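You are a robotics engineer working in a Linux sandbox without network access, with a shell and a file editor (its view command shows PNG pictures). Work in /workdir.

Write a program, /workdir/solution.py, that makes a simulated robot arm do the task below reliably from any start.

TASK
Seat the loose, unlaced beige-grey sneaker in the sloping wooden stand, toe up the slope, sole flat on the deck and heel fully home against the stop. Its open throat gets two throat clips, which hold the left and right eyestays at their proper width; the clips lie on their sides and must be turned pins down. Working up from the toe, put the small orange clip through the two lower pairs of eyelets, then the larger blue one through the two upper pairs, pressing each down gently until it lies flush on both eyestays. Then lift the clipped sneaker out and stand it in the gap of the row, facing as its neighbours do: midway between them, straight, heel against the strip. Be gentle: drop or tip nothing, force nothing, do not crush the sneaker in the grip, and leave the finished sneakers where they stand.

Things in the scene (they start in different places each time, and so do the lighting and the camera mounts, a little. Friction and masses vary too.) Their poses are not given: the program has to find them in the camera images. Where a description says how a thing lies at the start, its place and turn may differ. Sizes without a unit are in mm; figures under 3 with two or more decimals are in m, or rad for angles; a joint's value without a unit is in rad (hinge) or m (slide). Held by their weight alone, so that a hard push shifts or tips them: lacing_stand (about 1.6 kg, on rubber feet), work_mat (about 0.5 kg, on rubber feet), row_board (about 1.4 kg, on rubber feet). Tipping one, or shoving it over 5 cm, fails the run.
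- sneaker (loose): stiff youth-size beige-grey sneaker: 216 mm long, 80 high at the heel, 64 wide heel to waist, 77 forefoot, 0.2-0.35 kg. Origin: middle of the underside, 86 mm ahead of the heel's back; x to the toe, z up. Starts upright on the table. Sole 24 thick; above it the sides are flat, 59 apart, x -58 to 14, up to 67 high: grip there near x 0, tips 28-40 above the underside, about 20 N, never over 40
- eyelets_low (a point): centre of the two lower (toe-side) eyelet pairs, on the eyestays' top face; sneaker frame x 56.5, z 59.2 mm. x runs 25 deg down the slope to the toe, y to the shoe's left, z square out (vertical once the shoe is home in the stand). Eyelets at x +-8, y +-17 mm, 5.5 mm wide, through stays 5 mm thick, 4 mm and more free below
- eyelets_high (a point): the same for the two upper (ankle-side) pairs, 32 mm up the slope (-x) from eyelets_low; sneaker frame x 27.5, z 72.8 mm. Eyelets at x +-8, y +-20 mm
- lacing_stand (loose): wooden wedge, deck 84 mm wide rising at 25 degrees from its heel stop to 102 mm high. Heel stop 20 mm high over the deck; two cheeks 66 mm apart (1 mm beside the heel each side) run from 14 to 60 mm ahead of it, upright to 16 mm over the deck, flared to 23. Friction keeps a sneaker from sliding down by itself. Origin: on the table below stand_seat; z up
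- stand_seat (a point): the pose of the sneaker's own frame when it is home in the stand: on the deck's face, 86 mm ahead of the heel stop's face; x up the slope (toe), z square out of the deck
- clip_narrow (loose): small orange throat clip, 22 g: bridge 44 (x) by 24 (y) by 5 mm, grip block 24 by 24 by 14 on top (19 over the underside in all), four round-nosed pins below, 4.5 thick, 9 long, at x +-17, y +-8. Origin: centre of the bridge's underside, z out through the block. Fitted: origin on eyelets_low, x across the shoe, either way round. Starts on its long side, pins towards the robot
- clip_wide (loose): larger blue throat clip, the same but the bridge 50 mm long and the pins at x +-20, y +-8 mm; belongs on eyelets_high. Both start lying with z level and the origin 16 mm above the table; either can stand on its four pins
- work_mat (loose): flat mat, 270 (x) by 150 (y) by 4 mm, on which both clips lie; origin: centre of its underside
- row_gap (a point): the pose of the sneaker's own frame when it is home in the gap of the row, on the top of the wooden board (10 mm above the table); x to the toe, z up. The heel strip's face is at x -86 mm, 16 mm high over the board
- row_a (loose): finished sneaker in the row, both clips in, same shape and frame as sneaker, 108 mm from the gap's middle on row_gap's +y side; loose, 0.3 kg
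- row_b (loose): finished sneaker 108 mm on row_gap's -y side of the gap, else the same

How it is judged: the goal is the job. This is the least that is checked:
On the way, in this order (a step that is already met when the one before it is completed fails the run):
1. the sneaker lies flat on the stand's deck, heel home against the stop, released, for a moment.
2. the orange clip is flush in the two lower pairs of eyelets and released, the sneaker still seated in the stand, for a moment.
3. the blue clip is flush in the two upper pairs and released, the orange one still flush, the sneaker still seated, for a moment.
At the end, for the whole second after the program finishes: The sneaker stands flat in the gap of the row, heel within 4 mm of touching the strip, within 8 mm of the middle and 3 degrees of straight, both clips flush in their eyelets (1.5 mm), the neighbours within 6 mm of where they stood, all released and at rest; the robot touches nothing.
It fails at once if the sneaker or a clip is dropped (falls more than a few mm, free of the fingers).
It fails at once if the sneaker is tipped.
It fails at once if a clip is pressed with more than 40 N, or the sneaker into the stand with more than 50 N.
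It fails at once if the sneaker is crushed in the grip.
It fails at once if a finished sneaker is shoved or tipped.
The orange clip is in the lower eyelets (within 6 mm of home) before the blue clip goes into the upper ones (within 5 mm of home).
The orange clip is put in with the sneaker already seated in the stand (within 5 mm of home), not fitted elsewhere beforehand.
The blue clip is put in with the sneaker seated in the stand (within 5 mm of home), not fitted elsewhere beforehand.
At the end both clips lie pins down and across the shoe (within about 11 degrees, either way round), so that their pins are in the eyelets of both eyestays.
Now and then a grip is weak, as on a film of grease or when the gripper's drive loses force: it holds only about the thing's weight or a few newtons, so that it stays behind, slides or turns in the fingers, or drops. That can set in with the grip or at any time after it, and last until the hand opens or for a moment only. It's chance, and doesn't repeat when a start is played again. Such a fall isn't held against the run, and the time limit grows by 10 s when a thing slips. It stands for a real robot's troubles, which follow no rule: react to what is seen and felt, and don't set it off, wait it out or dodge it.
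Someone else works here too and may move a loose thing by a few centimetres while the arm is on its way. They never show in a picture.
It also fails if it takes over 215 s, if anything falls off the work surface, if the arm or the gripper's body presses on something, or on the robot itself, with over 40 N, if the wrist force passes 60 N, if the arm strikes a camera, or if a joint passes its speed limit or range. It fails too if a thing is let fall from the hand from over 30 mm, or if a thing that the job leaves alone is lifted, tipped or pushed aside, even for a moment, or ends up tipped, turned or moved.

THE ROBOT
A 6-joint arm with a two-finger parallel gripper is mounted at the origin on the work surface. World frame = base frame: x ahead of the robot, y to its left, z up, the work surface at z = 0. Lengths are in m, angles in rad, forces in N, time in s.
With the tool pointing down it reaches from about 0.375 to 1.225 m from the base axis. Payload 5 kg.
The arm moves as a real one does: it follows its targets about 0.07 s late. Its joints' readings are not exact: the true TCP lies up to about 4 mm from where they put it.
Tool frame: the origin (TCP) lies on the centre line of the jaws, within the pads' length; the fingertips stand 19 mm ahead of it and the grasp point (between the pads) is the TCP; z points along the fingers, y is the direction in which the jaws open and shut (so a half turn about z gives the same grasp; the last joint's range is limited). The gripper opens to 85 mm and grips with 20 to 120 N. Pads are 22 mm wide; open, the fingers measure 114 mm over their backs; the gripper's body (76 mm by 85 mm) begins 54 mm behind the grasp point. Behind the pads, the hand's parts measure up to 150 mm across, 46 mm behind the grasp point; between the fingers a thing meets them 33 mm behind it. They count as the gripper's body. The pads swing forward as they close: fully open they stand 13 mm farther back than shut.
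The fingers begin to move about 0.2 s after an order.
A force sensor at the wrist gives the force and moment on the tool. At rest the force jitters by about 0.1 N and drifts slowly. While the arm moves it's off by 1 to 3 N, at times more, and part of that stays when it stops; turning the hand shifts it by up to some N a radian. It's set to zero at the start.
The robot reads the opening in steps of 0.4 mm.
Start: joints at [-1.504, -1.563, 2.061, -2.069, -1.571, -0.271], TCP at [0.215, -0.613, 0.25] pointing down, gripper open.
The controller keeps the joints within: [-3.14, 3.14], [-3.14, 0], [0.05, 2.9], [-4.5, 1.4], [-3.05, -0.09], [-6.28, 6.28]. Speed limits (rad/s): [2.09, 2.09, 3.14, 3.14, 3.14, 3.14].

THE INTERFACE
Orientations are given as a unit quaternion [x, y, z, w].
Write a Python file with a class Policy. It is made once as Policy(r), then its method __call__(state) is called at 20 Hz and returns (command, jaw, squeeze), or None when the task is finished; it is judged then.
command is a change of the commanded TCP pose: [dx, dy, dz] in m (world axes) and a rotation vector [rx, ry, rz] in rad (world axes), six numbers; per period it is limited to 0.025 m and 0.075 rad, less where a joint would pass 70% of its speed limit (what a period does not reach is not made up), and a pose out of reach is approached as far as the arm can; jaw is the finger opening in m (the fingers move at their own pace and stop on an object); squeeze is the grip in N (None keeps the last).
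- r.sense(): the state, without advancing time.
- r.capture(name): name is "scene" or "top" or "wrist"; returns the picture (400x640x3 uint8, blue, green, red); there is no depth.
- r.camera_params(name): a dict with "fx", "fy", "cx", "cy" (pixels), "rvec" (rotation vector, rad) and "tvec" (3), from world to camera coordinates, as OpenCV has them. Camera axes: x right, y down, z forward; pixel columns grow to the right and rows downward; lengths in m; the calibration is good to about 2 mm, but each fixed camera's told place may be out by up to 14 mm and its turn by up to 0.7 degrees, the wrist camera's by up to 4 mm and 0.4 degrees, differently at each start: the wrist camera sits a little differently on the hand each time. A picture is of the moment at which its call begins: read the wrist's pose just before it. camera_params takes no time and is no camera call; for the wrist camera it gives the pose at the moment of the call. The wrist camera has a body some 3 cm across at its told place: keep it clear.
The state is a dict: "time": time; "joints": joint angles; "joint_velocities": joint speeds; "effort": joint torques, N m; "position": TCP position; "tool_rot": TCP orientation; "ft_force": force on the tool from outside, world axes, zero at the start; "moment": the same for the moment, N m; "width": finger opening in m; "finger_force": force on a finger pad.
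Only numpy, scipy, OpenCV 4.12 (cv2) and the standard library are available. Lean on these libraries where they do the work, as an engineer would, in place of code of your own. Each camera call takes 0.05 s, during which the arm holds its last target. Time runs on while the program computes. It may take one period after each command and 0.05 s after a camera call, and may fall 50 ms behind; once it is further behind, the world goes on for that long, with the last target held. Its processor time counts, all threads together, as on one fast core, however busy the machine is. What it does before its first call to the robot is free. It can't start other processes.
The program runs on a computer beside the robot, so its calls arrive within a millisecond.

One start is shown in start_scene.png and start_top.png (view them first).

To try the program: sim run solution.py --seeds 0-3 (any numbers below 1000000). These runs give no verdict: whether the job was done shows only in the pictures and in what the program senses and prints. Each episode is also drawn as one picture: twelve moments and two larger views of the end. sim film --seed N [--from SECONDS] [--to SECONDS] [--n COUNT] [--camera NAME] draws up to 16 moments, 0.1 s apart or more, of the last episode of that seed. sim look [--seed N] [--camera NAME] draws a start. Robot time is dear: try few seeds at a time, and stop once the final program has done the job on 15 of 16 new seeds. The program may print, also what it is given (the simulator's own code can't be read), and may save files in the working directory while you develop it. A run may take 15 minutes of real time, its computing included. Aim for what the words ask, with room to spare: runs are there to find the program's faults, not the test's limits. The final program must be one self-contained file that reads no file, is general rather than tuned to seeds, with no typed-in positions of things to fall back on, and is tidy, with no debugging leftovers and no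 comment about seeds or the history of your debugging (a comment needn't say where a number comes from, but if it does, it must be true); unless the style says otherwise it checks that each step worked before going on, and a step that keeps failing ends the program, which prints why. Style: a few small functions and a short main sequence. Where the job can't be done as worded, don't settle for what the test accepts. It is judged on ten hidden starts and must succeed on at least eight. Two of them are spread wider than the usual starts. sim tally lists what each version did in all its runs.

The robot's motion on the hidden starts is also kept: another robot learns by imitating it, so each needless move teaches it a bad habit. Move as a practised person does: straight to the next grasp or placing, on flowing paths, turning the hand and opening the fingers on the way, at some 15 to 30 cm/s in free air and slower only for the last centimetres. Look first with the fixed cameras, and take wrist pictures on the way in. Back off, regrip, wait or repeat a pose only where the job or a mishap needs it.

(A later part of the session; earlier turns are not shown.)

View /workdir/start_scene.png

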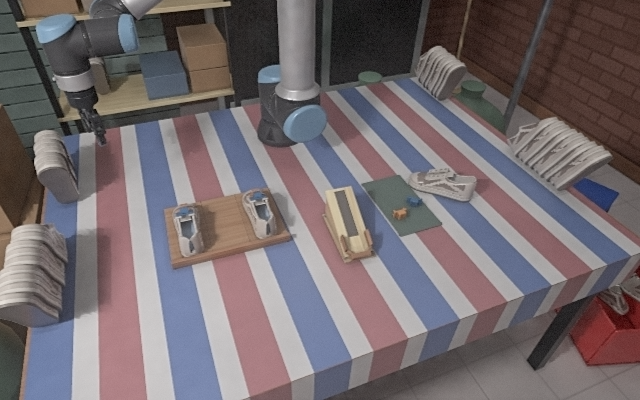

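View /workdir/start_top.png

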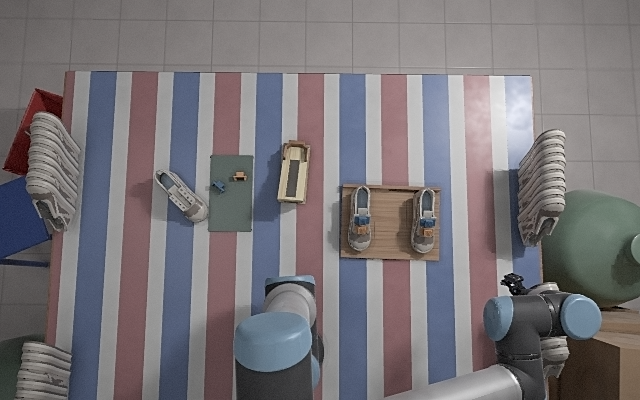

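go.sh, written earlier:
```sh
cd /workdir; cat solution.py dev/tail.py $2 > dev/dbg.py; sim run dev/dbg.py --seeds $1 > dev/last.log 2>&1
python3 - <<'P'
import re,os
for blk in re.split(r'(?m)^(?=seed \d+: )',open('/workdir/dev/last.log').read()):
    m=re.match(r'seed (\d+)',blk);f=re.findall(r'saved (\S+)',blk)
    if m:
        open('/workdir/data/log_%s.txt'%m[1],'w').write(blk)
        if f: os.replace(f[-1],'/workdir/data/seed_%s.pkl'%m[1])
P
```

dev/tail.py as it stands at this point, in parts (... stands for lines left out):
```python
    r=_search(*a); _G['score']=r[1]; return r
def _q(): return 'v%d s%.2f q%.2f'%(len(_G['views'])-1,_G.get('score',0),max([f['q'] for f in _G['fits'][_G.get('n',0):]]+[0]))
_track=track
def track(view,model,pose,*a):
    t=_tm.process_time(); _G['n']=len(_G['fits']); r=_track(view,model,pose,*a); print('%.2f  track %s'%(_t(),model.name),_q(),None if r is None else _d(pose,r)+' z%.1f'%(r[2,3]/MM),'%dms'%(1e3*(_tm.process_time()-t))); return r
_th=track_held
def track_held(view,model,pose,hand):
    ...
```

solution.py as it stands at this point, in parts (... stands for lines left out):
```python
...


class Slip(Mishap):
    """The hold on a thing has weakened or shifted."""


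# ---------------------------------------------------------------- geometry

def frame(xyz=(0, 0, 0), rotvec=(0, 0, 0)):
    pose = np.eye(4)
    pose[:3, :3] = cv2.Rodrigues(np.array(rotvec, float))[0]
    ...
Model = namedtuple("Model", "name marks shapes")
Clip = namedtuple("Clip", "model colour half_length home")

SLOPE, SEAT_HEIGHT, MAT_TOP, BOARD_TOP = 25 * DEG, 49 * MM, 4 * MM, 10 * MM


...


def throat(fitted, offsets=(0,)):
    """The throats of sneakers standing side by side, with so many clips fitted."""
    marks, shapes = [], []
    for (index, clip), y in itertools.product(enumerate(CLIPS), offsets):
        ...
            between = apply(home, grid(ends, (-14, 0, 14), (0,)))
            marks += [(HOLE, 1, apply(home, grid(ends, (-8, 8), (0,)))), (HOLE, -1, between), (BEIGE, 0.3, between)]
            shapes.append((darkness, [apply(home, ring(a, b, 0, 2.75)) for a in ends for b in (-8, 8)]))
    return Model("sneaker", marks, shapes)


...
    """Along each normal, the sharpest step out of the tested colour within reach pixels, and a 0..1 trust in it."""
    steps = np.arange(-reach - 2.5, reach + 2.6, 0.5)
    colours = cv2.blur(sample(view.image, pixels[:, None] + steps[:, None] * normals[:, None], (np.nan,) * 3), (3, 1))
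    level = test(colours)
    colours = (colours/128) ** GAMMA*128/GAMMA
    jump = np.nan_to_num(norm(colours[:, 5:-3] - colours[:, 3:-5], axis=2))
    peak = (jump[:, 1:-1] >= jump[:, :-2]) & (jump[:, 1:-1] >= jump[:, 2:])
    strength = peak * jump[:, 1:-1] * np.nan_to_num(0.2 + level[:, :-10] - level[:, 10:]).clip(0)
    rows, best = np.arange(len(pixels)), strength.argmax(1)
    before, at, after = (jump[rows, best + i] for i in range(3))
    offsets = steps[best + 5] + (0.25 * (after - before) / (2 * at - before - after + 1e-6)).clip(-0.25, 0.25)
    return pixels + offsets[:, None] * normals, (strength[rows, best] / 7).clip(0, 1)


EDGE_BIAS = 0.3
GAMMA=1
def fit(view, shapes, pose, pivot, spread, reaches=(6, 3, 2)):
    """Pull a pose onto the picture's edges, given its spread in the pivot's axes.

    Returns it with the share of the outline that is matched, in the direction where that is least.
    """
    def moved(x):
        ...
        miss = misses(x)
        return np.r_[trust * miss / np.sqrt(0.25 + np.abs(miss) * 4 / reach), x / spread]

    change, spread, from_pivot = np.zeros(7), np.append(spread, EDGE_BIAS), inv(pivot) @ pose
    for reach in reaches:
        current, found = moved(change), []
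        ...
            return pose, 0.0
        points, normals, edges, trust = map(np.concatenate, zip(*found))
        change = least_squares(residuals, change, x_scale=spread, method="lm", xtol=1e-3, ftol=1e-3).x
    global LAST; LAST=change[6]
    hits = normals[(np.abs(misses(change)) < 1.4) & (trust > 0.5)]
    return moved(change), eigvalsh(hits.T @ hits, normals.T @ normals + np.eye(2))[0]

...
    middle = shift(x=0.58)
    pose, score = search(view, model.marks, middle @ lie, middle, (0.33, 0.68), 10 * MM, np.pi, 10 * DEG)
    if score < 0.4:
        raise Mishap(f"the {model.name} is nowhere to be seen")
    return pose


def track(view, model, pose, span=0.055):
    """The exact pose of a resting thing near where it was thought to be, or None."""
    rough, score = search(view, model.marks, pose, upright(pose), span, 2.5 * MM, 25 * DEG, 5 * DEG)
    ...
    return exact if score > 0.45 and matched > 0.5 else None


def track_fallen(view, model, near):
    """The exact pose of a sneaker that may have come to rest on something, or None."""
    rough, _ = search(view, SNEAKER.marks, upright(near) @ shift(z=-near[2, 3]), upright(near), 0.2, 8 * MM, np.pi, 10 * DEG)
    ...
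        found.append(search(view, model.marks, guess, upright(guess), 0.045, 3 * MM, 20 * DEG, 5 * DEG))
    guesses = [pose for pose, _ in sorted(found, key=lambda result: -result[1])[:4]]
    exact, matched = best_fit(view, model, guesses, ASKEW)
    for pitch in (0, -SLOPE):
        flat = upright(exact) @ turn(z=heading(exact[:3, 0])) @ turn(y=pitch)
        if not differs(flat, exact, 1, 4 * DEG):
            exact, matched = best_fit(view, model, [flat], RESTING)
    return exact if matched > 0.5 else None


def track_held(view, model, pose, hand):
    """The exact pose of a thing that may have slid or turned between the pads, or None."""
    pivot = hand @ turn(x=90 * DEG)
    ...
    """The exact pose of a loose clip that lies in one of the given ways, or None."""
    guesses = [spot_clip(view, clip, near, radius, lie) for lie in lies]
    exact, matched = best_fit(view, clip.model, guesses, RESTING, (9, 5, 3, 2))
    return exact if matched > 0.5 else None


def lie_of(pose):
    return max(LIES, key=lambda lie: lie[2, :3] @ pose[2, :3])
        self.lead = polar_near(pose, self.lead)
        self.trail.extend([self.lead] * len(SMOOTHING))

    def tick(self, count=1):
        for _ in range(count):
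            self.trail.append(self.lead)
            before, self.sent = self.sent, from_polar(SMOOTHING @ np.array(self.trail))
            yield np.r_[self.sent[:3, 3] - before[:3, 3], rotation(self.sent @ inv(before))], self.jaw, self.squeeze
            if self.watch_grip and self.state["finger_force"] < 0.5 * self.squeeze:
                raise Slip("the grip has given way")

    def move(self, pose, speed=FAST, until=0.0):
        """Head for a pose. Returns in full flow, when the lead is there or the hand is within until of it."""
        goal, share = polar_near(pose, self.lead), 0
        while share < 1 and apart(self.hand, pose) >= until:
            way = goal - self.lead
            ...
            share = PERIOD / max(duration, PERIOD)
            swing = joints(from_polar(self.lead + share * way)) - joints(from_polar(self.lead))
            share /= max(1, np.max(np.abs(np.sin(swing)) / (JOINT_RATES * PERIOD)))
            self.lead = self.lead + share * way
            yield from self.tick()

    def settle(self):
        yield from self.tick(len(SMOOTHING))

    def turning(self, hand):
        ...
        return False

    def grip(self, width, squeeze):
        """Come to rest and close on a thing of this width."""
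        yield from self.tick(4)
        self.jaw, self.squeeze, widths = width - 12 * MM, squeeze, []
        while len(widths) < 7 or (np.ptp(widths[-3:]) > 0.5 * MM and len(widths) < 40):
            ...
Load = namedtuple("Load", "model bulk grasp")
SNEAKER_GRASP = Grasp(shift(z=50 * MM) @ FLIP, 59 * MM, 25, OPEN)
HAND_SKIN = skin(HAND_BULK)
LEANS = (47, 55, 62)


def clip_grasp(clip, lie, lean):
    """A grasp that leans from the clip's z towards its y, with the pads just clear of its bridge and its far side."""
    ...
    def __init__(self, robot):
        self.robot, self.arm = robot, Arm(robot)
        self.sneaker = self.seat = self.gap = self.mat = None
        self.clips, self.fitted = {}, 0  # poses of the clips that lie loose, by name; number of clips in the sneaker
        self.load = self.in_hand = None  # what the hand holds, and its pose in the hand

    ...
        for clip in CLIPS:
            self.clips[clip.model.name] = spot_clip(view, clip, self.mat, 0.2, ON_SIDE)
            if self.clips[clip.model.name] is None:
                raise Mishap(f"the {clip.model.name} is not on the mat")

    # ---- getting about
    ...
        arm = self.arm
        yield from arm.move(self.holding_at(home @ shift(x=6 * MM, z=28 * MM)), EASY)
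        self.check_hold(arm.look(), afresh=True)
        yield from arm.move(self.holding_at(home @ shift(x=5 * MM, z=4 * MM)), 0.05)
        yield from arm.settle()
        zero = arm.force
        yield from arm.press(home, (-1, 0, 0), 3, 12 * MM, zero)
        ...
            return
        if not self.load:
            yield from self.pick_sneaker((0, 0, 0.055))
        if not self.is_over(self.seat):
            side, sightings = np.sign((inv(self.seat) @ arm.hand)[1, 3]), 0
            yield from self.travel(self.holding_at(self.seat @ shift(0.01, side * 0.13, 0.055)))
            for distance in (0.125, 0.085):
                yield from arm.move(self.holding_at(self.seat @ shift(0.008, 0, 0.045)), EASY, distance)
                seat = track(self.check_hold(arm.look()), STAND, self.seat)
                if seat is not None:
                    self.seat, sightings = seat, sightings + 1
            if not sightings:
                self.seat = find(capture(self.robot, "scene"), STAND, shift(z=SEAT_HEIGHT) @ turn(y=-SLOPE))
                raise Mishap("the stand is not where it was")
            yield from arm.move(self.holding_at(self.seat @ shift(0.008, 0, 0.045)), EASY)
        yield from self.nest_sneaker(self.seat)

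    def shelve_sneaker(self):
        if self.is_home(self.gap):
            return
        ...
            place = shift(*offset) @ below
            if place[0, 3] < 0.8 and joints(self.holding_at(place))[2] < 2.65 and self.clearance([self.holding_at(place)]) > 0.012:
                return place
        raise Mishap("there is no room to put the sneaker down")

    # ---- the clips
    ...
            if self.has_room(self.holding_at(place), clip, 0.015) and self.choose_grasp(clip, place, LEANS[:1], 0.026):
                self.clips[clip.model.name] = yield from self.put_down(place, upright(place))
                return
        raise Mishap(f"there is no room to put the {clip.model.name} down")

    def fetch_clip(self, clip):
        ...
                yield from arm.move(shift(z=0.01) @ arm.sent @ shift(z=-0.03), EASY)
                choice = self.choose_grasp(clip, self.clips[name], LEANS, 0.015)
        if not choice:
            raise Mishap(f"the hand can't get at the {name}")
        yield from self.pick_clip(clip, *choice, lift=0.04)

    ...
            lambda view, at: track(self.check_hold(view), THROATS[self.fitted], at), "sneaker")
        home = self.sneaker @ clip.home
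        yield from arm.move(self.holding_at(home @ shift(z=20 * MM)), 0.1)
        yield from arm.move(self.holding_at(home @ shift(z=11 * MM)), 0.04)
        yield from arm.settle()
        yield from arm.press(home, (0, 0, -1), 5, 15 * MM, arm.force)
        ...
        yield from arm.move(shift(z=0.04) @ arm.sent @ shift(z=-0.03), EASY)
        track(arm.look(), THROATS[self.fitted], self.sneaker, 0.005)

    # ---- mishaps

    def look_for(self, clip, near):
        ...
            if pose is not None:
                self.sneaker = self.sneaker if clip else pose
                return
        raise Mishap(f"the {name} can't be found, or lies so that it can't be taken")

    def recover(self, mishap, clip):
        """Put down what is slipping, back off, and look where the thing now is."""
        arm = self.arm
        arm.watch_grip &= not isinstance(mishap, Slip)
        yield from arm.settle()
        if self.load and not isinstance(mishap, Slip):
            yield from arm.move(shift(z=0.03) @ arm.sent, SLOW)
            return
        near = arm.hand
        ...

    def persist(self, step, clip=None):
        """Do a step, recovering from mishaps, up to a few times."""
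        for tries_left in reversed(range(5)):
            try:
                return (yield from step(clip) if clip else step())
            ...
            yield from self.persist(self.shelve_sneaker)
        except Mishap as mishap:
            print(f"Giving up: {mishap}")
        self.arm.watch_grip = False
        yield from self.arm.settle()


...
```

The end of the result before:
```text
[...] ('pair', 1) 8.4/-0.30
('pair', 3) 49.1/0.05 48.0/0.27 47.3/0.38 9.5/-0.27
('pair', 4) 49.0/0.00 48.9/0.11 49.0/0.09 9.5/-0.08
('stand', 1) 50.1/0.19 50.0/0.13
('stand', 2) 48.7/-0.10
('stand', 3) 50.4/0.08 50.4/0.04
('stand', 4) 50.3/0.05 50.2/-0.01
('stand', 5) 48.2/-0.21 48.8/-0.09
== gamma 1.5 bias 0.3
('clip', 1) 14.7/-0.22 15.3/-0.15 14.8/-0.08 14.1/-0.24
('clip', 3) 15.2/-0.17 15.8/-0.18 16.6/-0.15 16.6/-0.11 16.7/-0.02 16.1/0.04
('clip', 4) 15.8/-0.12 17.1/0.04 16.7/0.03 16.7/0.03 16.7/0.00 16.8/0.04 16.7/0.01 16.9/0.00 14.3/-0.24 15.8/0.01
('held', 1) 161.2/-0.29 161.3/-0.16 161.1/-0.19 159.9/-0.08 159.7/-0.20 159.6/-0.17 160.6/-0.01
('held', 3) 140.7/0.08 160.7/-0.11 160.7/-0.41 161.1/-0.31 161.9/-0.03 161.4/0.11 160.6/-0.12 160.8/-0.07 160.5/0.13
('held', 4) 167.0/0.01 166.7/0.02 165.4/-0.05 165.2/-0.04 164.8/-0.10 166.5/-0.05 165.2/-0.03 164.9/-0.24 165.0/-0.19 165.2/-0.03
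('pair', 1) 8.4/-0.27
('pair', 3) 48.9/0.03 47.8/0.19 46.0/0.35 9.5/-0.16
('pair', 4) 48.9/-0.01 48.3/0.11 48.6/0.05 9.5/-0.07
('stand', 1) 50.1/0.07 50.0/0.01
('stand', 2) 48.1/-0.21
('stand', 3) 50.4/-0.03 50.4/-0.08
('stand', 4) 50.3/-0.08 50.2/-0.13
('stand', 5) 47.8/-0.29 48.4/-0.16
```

```bash
cd /workdir; python3 - <<'E'
s=open('/workdir/solution.py').read()
def rep(a,b):
    global s
    assert a in s,a
    s=s.replace(a,b)
def between(a,b,new):
    global s
    i=s.index(a);j=s.index(b,i);s=s[:i]+new+s[j:]
rep("    global LAST; LAST=change[6]\n","")
rep("EDGE_BIAS = 0.3\nGAMMA=1\n","")
rep("np.append(spread, EDGE_BIAS)","np.append(spread, 0.3)")
rep("    Returns it with the share","    A seventh unknown takes up the fraction of a pixel by which all edges look too far in or out.\n    Returns the pose with the share")
between("    level = test(colours)","    rows, best =",'''    level, light = test(colours), colours ** 2
    jump = np.nan_to_num(norm(light[:, 5:-3] - light[:, 3:-5], axis=2))
    peak = (jump[:, 1:-1] >= jump[:, :-2]) & (jump[:, 1:-1] >= jump[:, 2:])
    contrast = jump[:, 1:-1] / (2 * colours[:, 5:-5].mean(2) + 1)
    strength = np.nan_to_num(peak * contrast * (0.2 + level[:, :-10] - level[:, 10:])).clip(0)
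''')
rep("49 * MM, 4 * MM","50 * MM, 4 * MM")
rep('''    return Model("sneaker", marks, shapes)''','''    return Model("sneaker", marks, [shape for shape in shapes if shape[0] is darkness] or shapes)''')
rep('''with so many clips fitted."""''','''with so many clips fitted; open eyelets give the best fit."""''')
between("def track(view","def track_fallen",'''def squared_up(pose):
    """The pose made exactly level, or exactly as steep as the deck, if it is nearly so."""
    for pitch in (0, -SLOPE):
        square = upright(pose) @ turn(z=heading(pose[:3, 0])) @ turn(y=pitch)
        if norm(rotation(inv(square) @ pose)) < 3 * DEG:
            return square
    return pose


def track(view, model, pose, span=0.055, spread=RESTING):
    """The exact pose of a resting thing near where it was thought to be, or None."""
    pose = squared_up(pose)
    rough, score = search(view, model.marks, pose, upright(pose), span, 2.5 * MM, 25 * DEG, 5 * DEG)
    exact, matched = best_fit(view, model, [pose, rough], spread)
    return exact if score > 0.45 and matched > 0.5 else None


''')
between("    for pitch in (0, -SLOPE):\n        flat","    return exact if matched > 0.5 else None\n\n\ndef track_held",'')
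rep("ASKEW = ","ON_TABLE = RESTING * (1, 1, 0.3, 1, 1, 1)\nASKEW = ")
rep('''    """The hold on a thing has weakened or shifted."""
''','''    """The hold on a thing has weakened or shifted."""


class Stuck(Exception):
    """The job can't go on; the message says why."""
''')
rep('raise Mishap(f"the {model.name} is nowhere','raise Stuck(f"the {model.name} is nowhere')
rep('raise Mishap(f"the {clip.model.name} is not on','raise Stuck(f"the {clip.model.name} is not on')
rep('raise Mishap(f"the {name} can\'t be found','raise Stuck(f"the {name} can\'t be found')
rep('raise Mishap("there is no room to put','raise Stuck("there is no room to put')
rep('raise Mishap(f"there is no room to put','raise Stuck(f"there is no room to put')
rep('raise Mishap(f"the hand can\'t get','raise Stuck(f"the hand can\'t get')
rep('''                raise Slip("the grip has given way")
''','''                raise Slip("the grip has given way")
            if guarded and norm(self.force) > 18 and self.force @ (self.sent - before)[:3, 3] < 0:
                self.aim(shift(*self.force / norm(self.force) * MM) @ self.hand)
                raise Mishap("the hand has run into something")
''')
rep("def tick(self, count=1):","def tick(self, count=1, guarded=False):")
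rep('''            self.lead = self.lead + share * way
            yield from self.tick()''','''            self.lead = self.lead + share * way
            yield from self.tick(guarded=True)''')
rep("yield from self.tick(len(SMOOTHING))","yield from self.tick(len(SMOOTHING), guarded=True)")
rep('''this width."""
        yield from self.tick(4)''','''this width."""
        yield from self.tick(4, guarded=True)''')
between("        if not self.is_over(self.seat):","    def shelve_sneaker",'''        side, sightings = np.sign((inv(self.seat) @ arm.hand)[1, 3]), 0
        yield from self.travel(self.holding_at(self.seat @ shift(0.03, side * 0.13, 0.06)))
        for distance in (0.125, 0.085):
            yield from arm.move(self.holding_at(self.seat @ shift(0.015, 0, 0.05)), EASY, distance)
            seat = track(self.check_hold(arm.look()), STAND, self.seat, spread=ON_TABLE)
            if seat is not None:
                self.seat, sightings = seat, sightings + 1
        if not sightings:
            self.seat = find(capture(self.robot, "scene"), STAND, shift(z=SEAT_HEIGHT) @ turn(y=-SLOPE))
            raise Mishap("the stand is not where it was")
        yield from arm.move(self.holding_at(self.seat @ shift(0.008, 0, 0.045)), EASY)
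        yield from self.nest_sneaker(self.seat)

''')
rep('''        yield from arm.move(self.holding_at(home @ shift(x=5 * MM, z=4 * MM)), 0.05)
''','''        yield from arm.move(self.holding_at(home @ shift(x=5 * MM, z=9 * MM)), SLOW)
        yield from arm.move(self.holding_at(home @ shift(x=4.5 * MM, z=4 * MM)), 0.025)
''')
between("        yield from arm.move(self.holding_at(home @ shift(z=11 * MM)), 0.04)","    # ---- mishaps",'''        for nudge in NUDGES:
            yield from arm.move(self.holding_at(home @ shift(*nudge, 11 * MM)), 0.04)
            yield from arm.settle()
            yield from arm.press(home, (0, 0, -1), 5, 15 * MM, arm.force)
            view = arm.look()
            view.hide([pin for pin in clip.model.shapes[0][1][2:] if pin[0, 1] > 0], home)
            self.check_hold(view)
            if abs((inv(home) @ arm.hand @ self.in_hand)[2, 3]) < 2.5 * MM:
                break
        else:
            raise Mishap(f"the pins of the {clip.model.name} missed the eyelets")
        yield from self.let_go()
        self.fitted += 1
        yield from arm.move(shift(z=0.04) @ arm.sent @ shift(z=-0.03), EASY)

''')
rep("LEANS = (47, 55, 62)\n","LEANS = (47, 55, 62)\nNUDGES = np.array([(0, 0), (0, 1), (0, -1), (1, 0), (-1, 0)]) * 1.5 * MM\n")
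rep("        arm.watch_grip &= not isinstance(mishap, Slip)\n","        arm.watch_grip = self.load is not None and not isinstance(mishap, Slip)\n")
rep("        if self.load and not isinstance(mishap, Slip):\n","        if arm.watch_grip:\n")
between("        for tries_left","        self.arm.watch_grip = False\n        yield from self.arm.settle",'''        mishap = None
        for _ in range(6):
            try:
                if mishap:
                    yield from self.recover(mishap, clip)
                return (yield from step(clip) if clip else step())
            except Mishap as latest:
                mishap = latest
                print(f"{self.arm.state['time']:.1f} s: {mishap}")
        raise Stuck(f"a step keeps failing: {mishap}")

    def run(self):
        try:
            self.survey()
            self.arm.calibrate()
            yield from self.persist(self.seat_sneaker)
            for clip in CLIPS:
                yield from self.persist(self.fit_clip, clip)
            yield from self.persist(self.shelve_sneaker)
        except Stuck as stuck:
            print(f"Giving up: {stuck}")
''')
rep("        self.arm.watch_grip = False\n        yield from self.arm.settle()","        self.arm.watch_grip = False\n        yield from self.arm.tick(len(SMOOTHING))")
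rep("        self.clips, self.fitted = {}, 0","        self.clips, self.fitted = {}, 0")
open('/workdir/solution.py','w').write(s)
t=open('/workdir/dev/tail.py').read()
t=t.replace("def track(view,model,pose,*a):","def track(view,model,pose,*a,**k):").replace("_track(view,model,pose,*a)","_track(view,model,pose,*a,**k)")
open('/workdir/dev/tail.py','w').write(t)
E
time bash dev/go.sh 2,5,6,7; cat dev/last.log
```

```text
seed 2: stopped at 32.22 s: the force at the wrist passed 60 N (32.22 s, 0.38 s of it while the program computed)
  peaks (forces smoothed over 0.04 s; joint_speed as a share of its limit): {'wrist_N': 62.17, 'joint_speed': 0.58}; upsets: ['sneaker was moved 19 mm at 4.7 s']
  printed:
    4.88  track sneaker v2 s1.00 q0.71 [-10.   -2.7   1.1] [-0.  -0.1 -3.7] z1.1 43ms
    5.28  track sneaker v3 s1.00 q0.91 [-0.1  1.2 -0.2] [0.  0.1 0.5] z0.9 44ms
    6.53  grip w58.4 f29.5 off [-0.1 -0.  -0.1] [-0. -0.  0.] F [-0.3 -0.4  1.8] q [ 0.4 -1.3  2.2 -2.5 -1.6  3.1]
    7.03  held sneaker v4 s1.00 q0.76 [-0.2  0.1 -0.1] [-0.1  0.2 -0.1] 7ms
    8.63  held sneaker v5 s1.00 q0.67 [ 0.4 -0.  -0.3] [-0.  -0.4  0. ] 11ms
    8.63  track stand v5 s0.93 q0.97 [ 8.8  3.9 -3. ] [-0.1  0.1  0.3] z51.0 51ms
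    8.98  held sneaker v6 s0.93 q0.66 [ 0.3 -0.1 -0.1] [-0.1 -0.3  0. ] 8ms
    8.98  track stand v6 s0.87 q0.97 [-0.2  0.   0.3] [0.2 0.  0.2] z51.2 44ms
    9.48  held sneaker v7 s0.87 q0.62 [-0.4  0.   0.1] [0.  0.3 0.1] 11ms
    11.13  press (-1, 0, 0) True moved [-4.9 -0.  -0.1] F [4.4 0.  0.9] lag [-0.7  0.   0.2]
    11.58  press (0, 0, -1) True moved [-0.2  0.  -2.8] F [ 8.7 -0.4  6.9] lag [-0.2  0.  -0.2]
    12.43  track sneaker v8 s1.00 q0.70 [ 1.4  0.6 -1.8] [ 0.3 -0.2  0.3] z50.8 43ms
    13.93  see orange clip v9 s1.00 q0.85 [ -2.2   1.2 -14.5] [-0. -4.  0.] z17.2 51ms
    14.48  see orange clip v10 s1.00 q0.68 [-0.8 -0.9 -0.9] [-0. -0.  0.] z16.4 56ms
    15.73  grip w22.5 f39.2 off [ 0.   0.  -0.2] [-0. -0. -0.] F [ 0.1 -0.4  2.6] q [ 0.1 -1.   1.7 -1.6 -1.5  3.2]
    15.98  held orange clip v11 s1.00 q0.78 [-0.1  0.4  0.1] [0.6 0.  0. ] 3ms
    18.33  held orange clip v12 s1.00 q0.89 [0.3 0.4 0.1] [ 0.7 -0.1 -0.1] 7ms
    18.33  track sneaker v12 s1.00 q0.79 [-0.3  0.9 -1. ] [-0.1  0.1  0.1] z49.8 47ms
    18.63  held orange clip v13 s1.00 q0.86 [ 0.1 -0.4 -0.1] [ 0.  -0.1  0.1] 7ms
    18.63  track sneaker v13 s1.00 q0.75 [-0.5 -0.1 -0.4] [-0.1 -0.  -0.2] z49.3 51ms
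    20.83  press (0, 0, -1) True moved [ -0.    0.  -10.8] F [-0.5 -1.  12.2] lag [-0.   0.  -0.5]
    20.83  held orange clip v14 s1.00 q0.85 [ 0.2 -1.1 -0.3] [-0.8 -0.1 -0.1] 7ms
    23.38  see blue clip v15 s1.00 q0.73 [  5.6  -0.1 -10.6] [-0.1 -5.6 -0. ] z15.9 55ms
    23.93  see blue clip v16 s1.00 q0.90 [-0.7  0.2 -0.9] [0.  0.3 0. ] z16.0 51ms
    25.13  grip w22.5 f39.8 off [ 0.  -0.  -0.1] [ 0. -0.  0.] F [-0.2  0.6  3.5] q [ 0.3 -1.2  2.1 -1.8 -1.8  2.8]
    25.43  held blue clip v17 s1.00 q0.85 [-0.1 -0.   0.2] [-0.8  0.1  0. ] 7ms
    27.28  held blue clip v18 s1.00 q0.94 [-0.   1.   0.3] [ 1.  -0.1 -0. ] 10ms
    27.28  track sneaker v18 s1.00 q0.72 [ 1.  -0.6  0. ] [ 0.5 -0.1  1.2] z49.7 55ms
    27.58  held blue clip v19 s1.00 q0.83 [ 0.   0.3 -0.1] [ 2.2 -0.2 -0. ] 7ms
    27.58  track sneaker v19 s0.99 q0.73 [-0.6  1.8 -0.1] [-0.3  0.  -0.7] z49.4 43ms
    30.78  press (0, 0, -1) False moved [ -0.3   0.2 -14.7] F [-0.9  0.5  4.3] lag [ 0.  -0.1 -0.4]
    30.78  held blue clip v20 s0.65 q0.74 [ 0.2 -0.8  2.4] [ 8.  -0.1  0. ] 51ms
    30.8 s: the blue clip has slipped in the fingers
    31.63  held blue clip v21 s0.65 q0.75 [-0.1  0.6  0.2] [-0.4 -0.   0. ] 7ms
    32.2 s: the hand has run into something
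    saved /workdir/data/run_662317787582.pkl
seed 5: ran (35.17 s, 1.02 s of it while the program computed)
  peaks (forces smoothed over 0.04 s; joint_speed as a share of its limit): {'wrist_N': 56.15, 'joint_speed': 0.6}
  printed:
    5.31  track sneaker v2 s1.00 q0.88 [-8.2 -5.2 -0.3] [0.  0.  3.4] z-0.3 41ms
    5.76  track sneaker v3 s1.00 q0.81 [ 0.3 -0.1 -0. ] [ 0. -0. -0.] z-0.4 48ms
    7.01  grip w58.8 f29.9 off [-0.1 -0.1 -0.1] [ 0. -0.  0.] F [0.5 0.2 1.8] q [ 0.6 -1.3  2.2 -2.5 -1.6  1.9]
    7.51  held sneaker v4 s1.00 q0.73 [0.2 0.  0.7] [ 0.  -0.   0.1] 11ms
    9.41  held sneaker v5 s1.00 q0.79 [ 0.1  0.1 -0.1] [-0.  -0.2  0.1] 7ms
    9.41  track stand v5 s0.90 q0.95 [ 4.7 -0.2 -2.4] [0.6 0.1 1.4] z49.8 51ms
    9.71  held sneaker v6 s0.90 q0.83 [ 0.1  0.1 -0.1] [-0.  -0.2  0.1] 7ms
    9.71  track stand v6 s0.87 q0.80 [-0.4 -0.7  0.9] [ 0. -0.  0.] z50.5 46ms
    10.21  held sneaker v7 s0.87 q0.84 [ 0.2  0.1 -0.2] [-0.  -0.3  0.1] 12ms
    11.86  press (-1, 0, 0) True moved [-4.6 -0.  -0.1] F [5.9 0.3 1.1] lag [-0.5  0.   0.2]
    12.11  press (0, 0, -1) True moved [-0.1 -0.1 -1.1] F [ 8.2 -0.9  9.1] lag [-0.1  0.1 -0.2]
    12.96  track sneaker v8 s1.00 q0.75 [ 0.6  3.2 -1.3] [-0.1 -0.1 -0.5] z52.0 43ms
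    13.0 s: the sneaker is not home
    14.97  track sneaker v10 s1.00 q0.88 [-0.5  1.2  0.7] [ 1.   0.6 -0.3] z54.0 47ms
    15.37  track sneaker v11 s1.00 q0.68 [-0.2  0.8 -0.5] [0.2 0.  0.3] z53.4 47ms
    16.62  grip w59.2 f26.0 off [-0.1  0.1 -0.3] [-0. -0. -0.] F [2.1 0.4 4.6] q [-0.2 -1.4  2.2 -1.9 -1.5  3.2]
    17.12  held sneaker v12 s1.00 q0.57 [0.1 0.  0.7] [-0.3  0.  -0.2] 7ms
    17.67  held sneaker v13 s0.90 q0.68 [ 8.7  0.5 -8.4] [-0.1 -7.6  0.3] 75ms
    17.7 s: the sneaker has slipped in the fingers
    18.12  held sneaker v14 s0.90 q0.61 [-1.2 -0.2  1. ] [-0.1  1.2  0.2] 8ms
    20.67  press (0, 0, -1) True moved [-0.2  0.  -9.9] F [ 2.5 -1.3  8.3] lag [ 0.3 -0.  -0.5]
    22.74  track sneaker v16 s0.96 q0.57 [-1.6  0.3 -3.8] [-0.2  0.3 -0.9] z-4.5 51ms
    23.19  track sneaker v17 s0.82 q0.46 None 39ms
    23.39  track sneaker v18 s0.79 q0.40 None 44ms
    23.59  track sneaker v19 s0.85 q0.37 None 47ms
    23.79  track sneaker v20 s0.86 q0.40 None 50ms
    23.9 s: the sneaker is not where it was
    25.97  track sneaker v22 s1.00 q0.75 [ 0.1 -2.5 -1.5] [-1.4  0.2 -0.1] z2.2 43ms
    26.42  track sneaker v23 s1.00 q0.52 [1.1 0.2 1.8] [-0.1 -0.1 -0.3] z3.9 48ms
    27.62  grip w58.4 f28.1 off [-0.2 -0.  -0.1] [ 0. -0.  0.] F [ 1.4 -1.3  2.3] q [-0.4 -1.6  2.6 -2.5 -1.6  2.9]
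    28.12  held sneaker v24 s0.88 q0.50 [-0.5 -0.   0.1] [-0.3  0.3 -0.1] 67ms
    28.77  held sneaker v25 s0.88 q0.58 [-0.3  0.1  1.1] [-0.1  0.3  0. ] 7ms
    28.77  track stand v25 s0.86 q0.95 [-1.4 -0.7  1.2] [-0.  -0.   0.3] z51.0 39ms
    29.12  held sneaker v26 s0.86 q0.62 [-1.  -0.   1.3] [-0.2  0.8 -0. ] 11ms
    29.12  track stand v26 s0.36 q0.87 None 37ms
    29.62  held sneaker v27 s0.36 q0.64 [-0.3  0.2  1.1] [-0.2  0.3 -0.1] 7ms
    30.4 s: the hand has run into something
    31.77  held sneaker v28 s0.36 q0.64 [-1.3 -0.4  0.8] [-0.3  1.1  0. ] 11ms
    31.77  track stand v28 s0.71 q0.96 [ 1.3  0.1 -0.8] [ 0.1  0.1 -0.1] z50.8 47ms
    31.82  held sneaker v29 s0.71 q0.66 [-2.3 -0.4  1. ] [-0.2  2.   0. ] 7ms
    31.8 s: the sneaker has slipped in the fingers
    32.27  held sneaker v30 s0.71 q0.69 [-1.1 -0.2  0.3] [-0.1  1.1  0.1] 7ms
    33.5 s: the hand has run into something
    Giving up: a step keeps failing: the hand has run into something
    saved /workdir/data/run_649444585720.pkl
    saved /workdir/data/run_649928523601.pkl
seed 6: ran (46.29 s, 0.39 s of it while the program computed)
  peaks (forces smoothed over 0.04 s; joint_speed as a share of its limit): {'wrist_N': 30.04, 'joint_speed': 0.57}
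  printed:
    4.99  track sneaker v2 s1.00 q0.91 [-12.2  -5.   -0. ] [ 0. -0. -4.] z-0.0 47ms
    5.44  track sneaker v3 s1.00 q0.94 [ 0.4 -0.1  0.3] [0.  0.  0.1] z0.2 43ms
    6.69  grip w58.8 f29.5 off [-0.1 -0.1 -0.1] [ 0. -0. -0.] F [ 0.8 -1.3  1.8] q [ 0.4 -1.3  2.2 -2.5 -1.6  2.8]
    7.19  held sneaker v4 s1.00 q0.76 [ 0.7 -0.   0.2] [-0.1 -0.1 -0.1] 12ms
    8.99  held sneaker v5 s1.00 q0.65 [-0.  -0.1 -0. ] [-0.1 -0.  -0. ] 8ms
    8.99  track stand v5 s0.79 q0.95 [-3.5 -4.5  1.6] [-1.3  0.1 -2.7] z50.0 53ms
    9.29  held sneaker v6 s0.79 q0.66 [-0.1 -0.   0. ] [-0.  0. -0.] 11ms
    9.29  track stand v6 s0.77 q0.96 [-0.2 -0.3  0.4] [0.  0.  0.1] z50.3 46ms
    9.79  held sneaker v7 s0.77 q0.66 [-0. -0.  0.] [-0.1 -0.  -0. ] 7ms
    11.34  press (-1, 0, 0) True moved [-4. -0. -0.] F [ 5.6 -0.7  1.6] lag [-0.6  0.1  0.2]
    11.89  press (0, 0, -1) True moved [-0.1  0.1 -3.1] F [ 8.5 -1.5  6.8] lag [-0.1  0.  -0.3]
    12.74  track sneaker v8 s1.00 q0.77 [ 0.2  0.  -1.4] [ 0.1 -0.1 -0. ] z49.9 41ms
    14.39  see orange clip v9 s1.00 q0.71 [3.2 0.4 6.4] [-0.1 -7.1  0. ] z16.4 43ms
    14.89  see orange clip v10 s1.00 q0.76 [ 0.2 -0.2 -0.4] [ 0.  -0.1 -0. ] z16.3 51ms
    16.09  grip w22.5 f39.1 off [-0.  -0.  -0.2] [ 0. -0.  0.] F [ 0.6 -0.5  1.8] q [ 0.3 -1.1  1.9 -1.7 -1.8  2.9]
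    16.34  held orange clip v11 s1.00 q0.70 [-0.2  0.4 -0.2] [-0.1 -0.2 -0.1] 8ms
    18.44  held orange clip v12 s1.00 q0.95 [0.2 0.3 0.2] [ 0.6 -0.1 -0. ] 8ms
    18.44  track sneaker v12 s1.00 q0.77 [-0.1  1.3 -0.1] [-0.1  0.  -0.2] z49.8 51ms
    18.74  held orange clip v13 s1.00 q0.89 [0.2 0.3 0.1] [-0.5 -0.1 -0. ] 7ms
    18.74  track sneaker v13 s1.00 q0.82 [-0.3 -0.2 -0.1] [ 0.1 -0.   0.4] z49.6 39ms
    20.99  press (0, 0, -1) True moved [ -0.1   0.  -11. ] F [-1.8 -1.1  9.5] lag [ 0.   0.  -0.6]
    20.99  held orange clip v14 s1.00 q0.91 [ 0.1 -1.1 -0.3] [-0.1 -0.1 -0.1] 7ms
    23.14  see blue clip v15 s1.00 q0.73 [-6.7 -0.7 -4.4] [ 0.  -1.3 -0.1] z15.3 51ms
    23.69  see blue clip v16 s1.00 q0.74 [ 0.4  0.6 -0.2] [-0.1 -0.1  0. ] z15.8 43ms
    24.89  grip w22.9 f39.4 off [ 0.  -0.  -0.1] [-0.  0. -0.] F [-4.5 -0.9  6. ] q [ 0.1 -1.4  2.5 -2.6 -1.6 -0.1]
    25.09  held blue clip v17 s1.00 q0.85 [ 0.1  1.4 -0.4] [ 0.1 -0.2 -0. ] 7ms
    26.54  press (0, 0, -1) True moved [ 0.1  0.  -2.8] F [-10.   -1.   21.4] lag [-0.1 -0.  -0.7]
    27.74  see blue clip v18 s1.00 q0.81 [ 0.  -0.2  0.9] [-0.1 -0.3  0. ] z16.9 54ms
    28.24  see blue clip v19 s1.00 q0.70 [ 0.  -0.5 -0.2] [-0.   0.2  0. ] z16.4 55ms
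    29.44  grip w22.5 f39.4 off [ 0.1 -0.  -0.1] [0. 0. 0.] F [-2.7  0.5  2.7] q [ 0.4 -1.1  2.6 -3.6 -2.1  0.8]
    29.74  held blue clip v20 s1.00 q0.90 [ 0.2 -0.  -0.2] [-0.6 -0.3 -0.1] 12ms
    31.39  held blue clip v21 s1.00 q0.83 [-0.2  0.6  0.3] [-0.1  0.   0.1] 7ms
    31.39  track sneaker v21 s0.94 q0.82 [0.3 0.5 0.6] [ 0.3 -0.   0.4] z50.3 47ms
    31.69  held blue clip v22 s0.94 q0.93 [-0.2  1.1  0.4] [ 0.7 -0.2 -0.2] 7ms
    31.69  track sneaker v22 s0.89 q0.80 [ 0.1  0.3 -0.1] [-0.  0.  0.] z50.2 39ms
    33.94  press (0, 0, -1) True moved [ -0.3  -0.  -11.3] F [-1.8  0.6  7.1] lag [ 0.1  0.  -0.5]
    33.94  held blue clip v23 s0.89 q0.90 [-0.2  1.6  0.6] [ 0.7 -0.2 -0. ] 8ms
    37.14  track sneaker v24 s1.00 q0.81 [-0.1 -0.3 -0.6] [0.1 0.  0.2] z49.6 31ms
    37.54  track sneaker v25 s1.00 q0.82 [ 0.  -0.1 -0.4] [0. 0. 0.] z49.2 31ms
    38.79  grip w58.8 f29.4 off [-0.   0.1 -0.1] [-0. -0. -0.] F [-0.3 -0.2  2.4] q [-0.3 -1.2  1.9 -1.9 -1.8 -3.6]
    39.19  held sneaker v26 s1.00 q0.85 [-0.7  0.   1.7] [-0.2  1.  -0.2] 11ms
    40.79  held sneaker v27 s1.00 q0.80 [ 0.4 -0.3 -0.2] [-0.   0.1  0.2] 10ms
    40.79  track row v27 s0.84 q0.75 [ -6.6 -11.    0.9] [ 0.  -0.  -0.5] z10.9 51ms
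    41.09  held sneaker v28 s0.84 q0.86 [ 0.4 -0.2  0. ] [0.1 0.2 0.2] 11ms
    41.09  track row v28 s1.00 q0.85 [-0.1  0.2 -0.1] [-0.4 -0.   0.1] z10.8 47ms
    41.54  held sneaker v29 s1.00 q0.88 [ 0.4 -0.  -0. ] [0.1 0.1 0.1] 11ms
    43.14  press (-1, 0, 0) True moved [-4.4  0.   0. ] F [ 4.6 -0.2  1.5] lag [-0.7  0.2  0.2]
    43.69  press (0, 0, -1) True moved [ 0.2  0.  -3.1] F [ 9.6 -2.9  9.4] lag [-0.3  0.1 -0.1]
    44.54  track sneaker v30 s1.00 q0.86 [ 0.5  0.2 -1.7] [ 0.4 -0.   0.2] z9.8 35ms
    saved /workdir/data/run_670392801501.pkl
seed 7: ran (47.49 s, 0.39 s of it while the program computed)
  peaks (forces smoothed over 0.04 s; joint_speed as a share of its limit): {'wrist_N': 18.73, 'joint_speed': 0.6}
  printed:
    5.54  track sneaker v2 s1.00 q0.75 [ 8.8 -6.7  1.9] [-0.  -0.   0.6] z1.9 48ms
    5.94  track sneaker v3 s1.00 q0.85 [ 0.   0.6 -1.1] [0.  0.1 0.3] z0.8 54ms
    7.19  grip w58.4 f29.9 off [-0.1  0.  -0.1] [-0. -0.  0.] F [ 0.3 -0.9  2. ] q [ 0.6 -1.3  2.1 -2.5 -1.6  3. ]
    7.69  held sneaker v4 s1.00 q0.79 [ 0.2  0.  -0.2] [-0.1  0.2 -0.1] 7ms
    9.44  held sneaker v5 s1.00 q0.76 [ 0.2  0.  -0.3] [-0.  -0.2 -0. ] 11ms
    9.44  track stand v5 s0.89 q0.96 [ 2.3 -4.9 -0.7] [-0.5  0.1 -0.9] z50.4 43ms
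    9.74  held sneaker v6 s0.89 q0.76 [ 0.1 -0.1 -0.3] [-0.1 -0.2  0. ] 8ms
    9.74  track stand v6 s0.77 q0.97 [-0.2 -0.   0.3] [ 0.1 -0.   0.1] z50.6 44ms
    10.24  held sneaker v7 s0.77 q0.73 [-0.1 -0.  -0.1] [-0.  0.  0.] 11ms
    11.74  press (-1, 0, 0) True moved [-3.6  0.  -0. ] F [5.2 0.2 0.6] lag [-0.5  0.1  0.2]
    12.24  press (0, 0, -1) True moved [-0.1  0.  -3.1] F [ 9.1 -0.9  7.2] lag [-0.1  0.  -0.2]
    13.09  track sneaker v8 s1.00 q0.80 [ 0.7 -0.  -2.4] [ 0.  -0.1 -0. ] z49.6 43ms
    13.89  see orange clip v9 s1.00 q0.88 [ 1.2 -1.  -4.9] [-0.1  9.5  0. ] z15.0 54ms
    14.44  see orange clip v10 s1.00 q0.83 [-0.3  0.8 -0.3] [ 0. -0. -0.] z15.8 52ms
    15.64  grip w22.9 f39.1 off [-0.1  0.  -0.1] [-0. -0.  0.] F [-2.1 -1.8  3.2] q [ 0.  -1.3  2.3 -2.6 -1.6  3.4]
    15.84  held orange clip v11 s1.00 q0.98 [-0.1  0.6 -0.4] [-0.6 -0.   0.1] 7ms
    16.94  press (0, 0, -1) True moved [ 0.2  0.  -2.6] F [-7.9 -1.2 17.4] lag [-0.1 -0.  -0.5]
    18.14  see orange clip v12 s1.00 q0.87 [ 0.  -0.9  0.2] [ 0.  -0.1  0. ] z15.5 51ms
    18.64  see orange clip v13 s1.00 q0.85 [0.  0.6 0.2] [-0.1  0.2  0. ] z16.1 51ms
    19.84  grip w22.5 f39.1 off [-0.   0.  -0.2] [-0. -0.  0.] F [ 0.4 -0.8  1.8] q [ 0.  -1.   1.8 -1.6 -1.5  3.2]
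    20.09  held orange clip v14 s1.00 q0.85 [-0.1  0.6 -0.1] [-0.3  0.  -0. ] 7ms
    22.69  held orange clip v15 s1.00 q0.93 [ 0.1 -0.4 -0.3] [-0.5  0.   0. ] 7ms
    22.69  track sneaker v15 s1.00 q0.81 [-0.   0.7  0.1] [ 0.3 -0.   0.4] z49.7 43ms
    22.99  held orange clip v16 s1.00 q0.97 [ 0.1 -0.6 -0.5] [ 0.1  0.  -0. ] 7ms
    22.99  track sneaker v16 s1.00 q0.84 [-0.   0.1  0.3] [-0.2  0.  -0.4] z49.9 39ms
    25.19  press (0, 0, -1) True moved [ -0.    0.  -11.1] F [-0.7 -0.7  5.8] lag [ 0.1  0.  -0.5]
    25.19  held orange clip v17 s1.00 q0.94 [ 0.1 -1.  -0.6] [-0.4 -0.2 -0. ] 7ms
    28.34  see blue clip v18 s1.00 q0.69 [ 3.7  0.3 -1.2] [-0.  -0.9  0. ] z16.3 51ms
    28.84  see blue clip v19 s1.00 q0.80 [-0.2  0.4 -0.2] [-0. -0.  0.] z16.6 47ms
    30.04  grip w22.5 f39.1 off [-0.  -0.  -0.2] [-0. -0.  0.] F [ 0.1 -0.7  2.5] q [ 0.2 -1.1  2.  -1.7 -1.6  3.1]
    30.29  held blue clip v20 s1.00 q0.92 [-0.1  0.3 -0.2] [ 0.2 -0.3  0.1] 7ms
    32.79  held blue clip v21 s1.00 q0.90 [ 0.   0.1 -0.2] [-0.5  0.   0.1] 7ms
    32.79  track sneaker v21 s1.00 q0.83 [ 0.6  0.5 -0.3] [ 0.  -0.   0.3] z49.9 43ms
    33.09  held blue clip v22 s1.00 q0.95 [ 0.1  0.  -0.2] [-0.6  0.   0. ] 7ms
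    33.09  track sneaker v22 s0.99 q0.82 [-0.2  0.1  0.3] [-0.1  0.  -0.3] z50.1 39ms
    35.39  press (0, 0, -1) True moved [ -0.2   0.4 -10.8] F [-1.4  0.5 10.1] lag [ 0.  -0.1 -0.6]
    35.39  held blue clip v23 s0.99 q0.90 [ 0.2  0.5 -0. ] [-0.3 -0.   0. ] 8ms
    38.59  track sneaker v24 s1.00 q0.79 [-0.8 -0.3 -1.2] [0.3 0.1 0.4] z48.7 39ms
    39.04  track sneaker v25 s1.00 q0.80 [ 0.2 -0.2 -0.4] [0. 0. 0.] z48.4 39ms
    40.29  grip w58.8 f29.3 off [-0.  -0.  -0.1] [ 0. -0.  0.] F [-0.7 -1.4  1.9] q [-0.1 -1.2  1.9 -1.9 -1.7 -3.4]
    40.69  held sneaker v26 s1.00 q0.94 [-1.   0.3  2.7] [-0.2  1.4 -0.2] 13ms
    42.09  held sneaker v27 s1.00 q0.90 [ 0.5 -0.  -0. ] [ 0.1 -0.1  0.2] 11ms
    42.09  track row v27 s0.50 q0.77 [7.6 2.3 0.3] [-0.  -0.1  0.7] z10.3 43ms
    42.39  held sneaker v28 s0.50 q0.84 [ 0.3 -0.   0.2] [-0.   0.1  0.1] 11ms
    42.39  track row v28 s0.94 q0.79 [-0.1 -0.3  0.4] [-0.1  0.1  0. ] z10.7 48ms
    42.84  held sneaker v29 s0.94 q0.84 [0.4 0.  0.1] [0.  0.  0.1] 11ms
    44.49  press (-1, 0, 0) True moved [-4.7 -0.  -0.1] F [5.7 0.4 1.4] lag [-0.8  0.2  0.4]
    44.89  press (0, 0, -1) True moved [ 0.2  0.  -2.4] F [12.  -0.5 10.1] lag [-0.6  0.1  0.1]
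    45.74  track sneaker v30 s1.00 q0.89 [ 0.7 -0.2 -0.8] [ 0.  -0.   0.1] z11.2 39ms
    saved /workdir/data/run_668382936961.pkl
seed 2 drawn, picture: /workdir/pics/film_29_2.png
seed 5 drawn, picture: /workdir/pics/film_29_5.png
seed 6 drawn, picture: /workdir/pics/film_29_6.png
seed 7 drawn, picture: /workdir/pics/film_29_7.png
4 run

real	1m16.056s
user	0m0.045s
sys	0m0.030s
```

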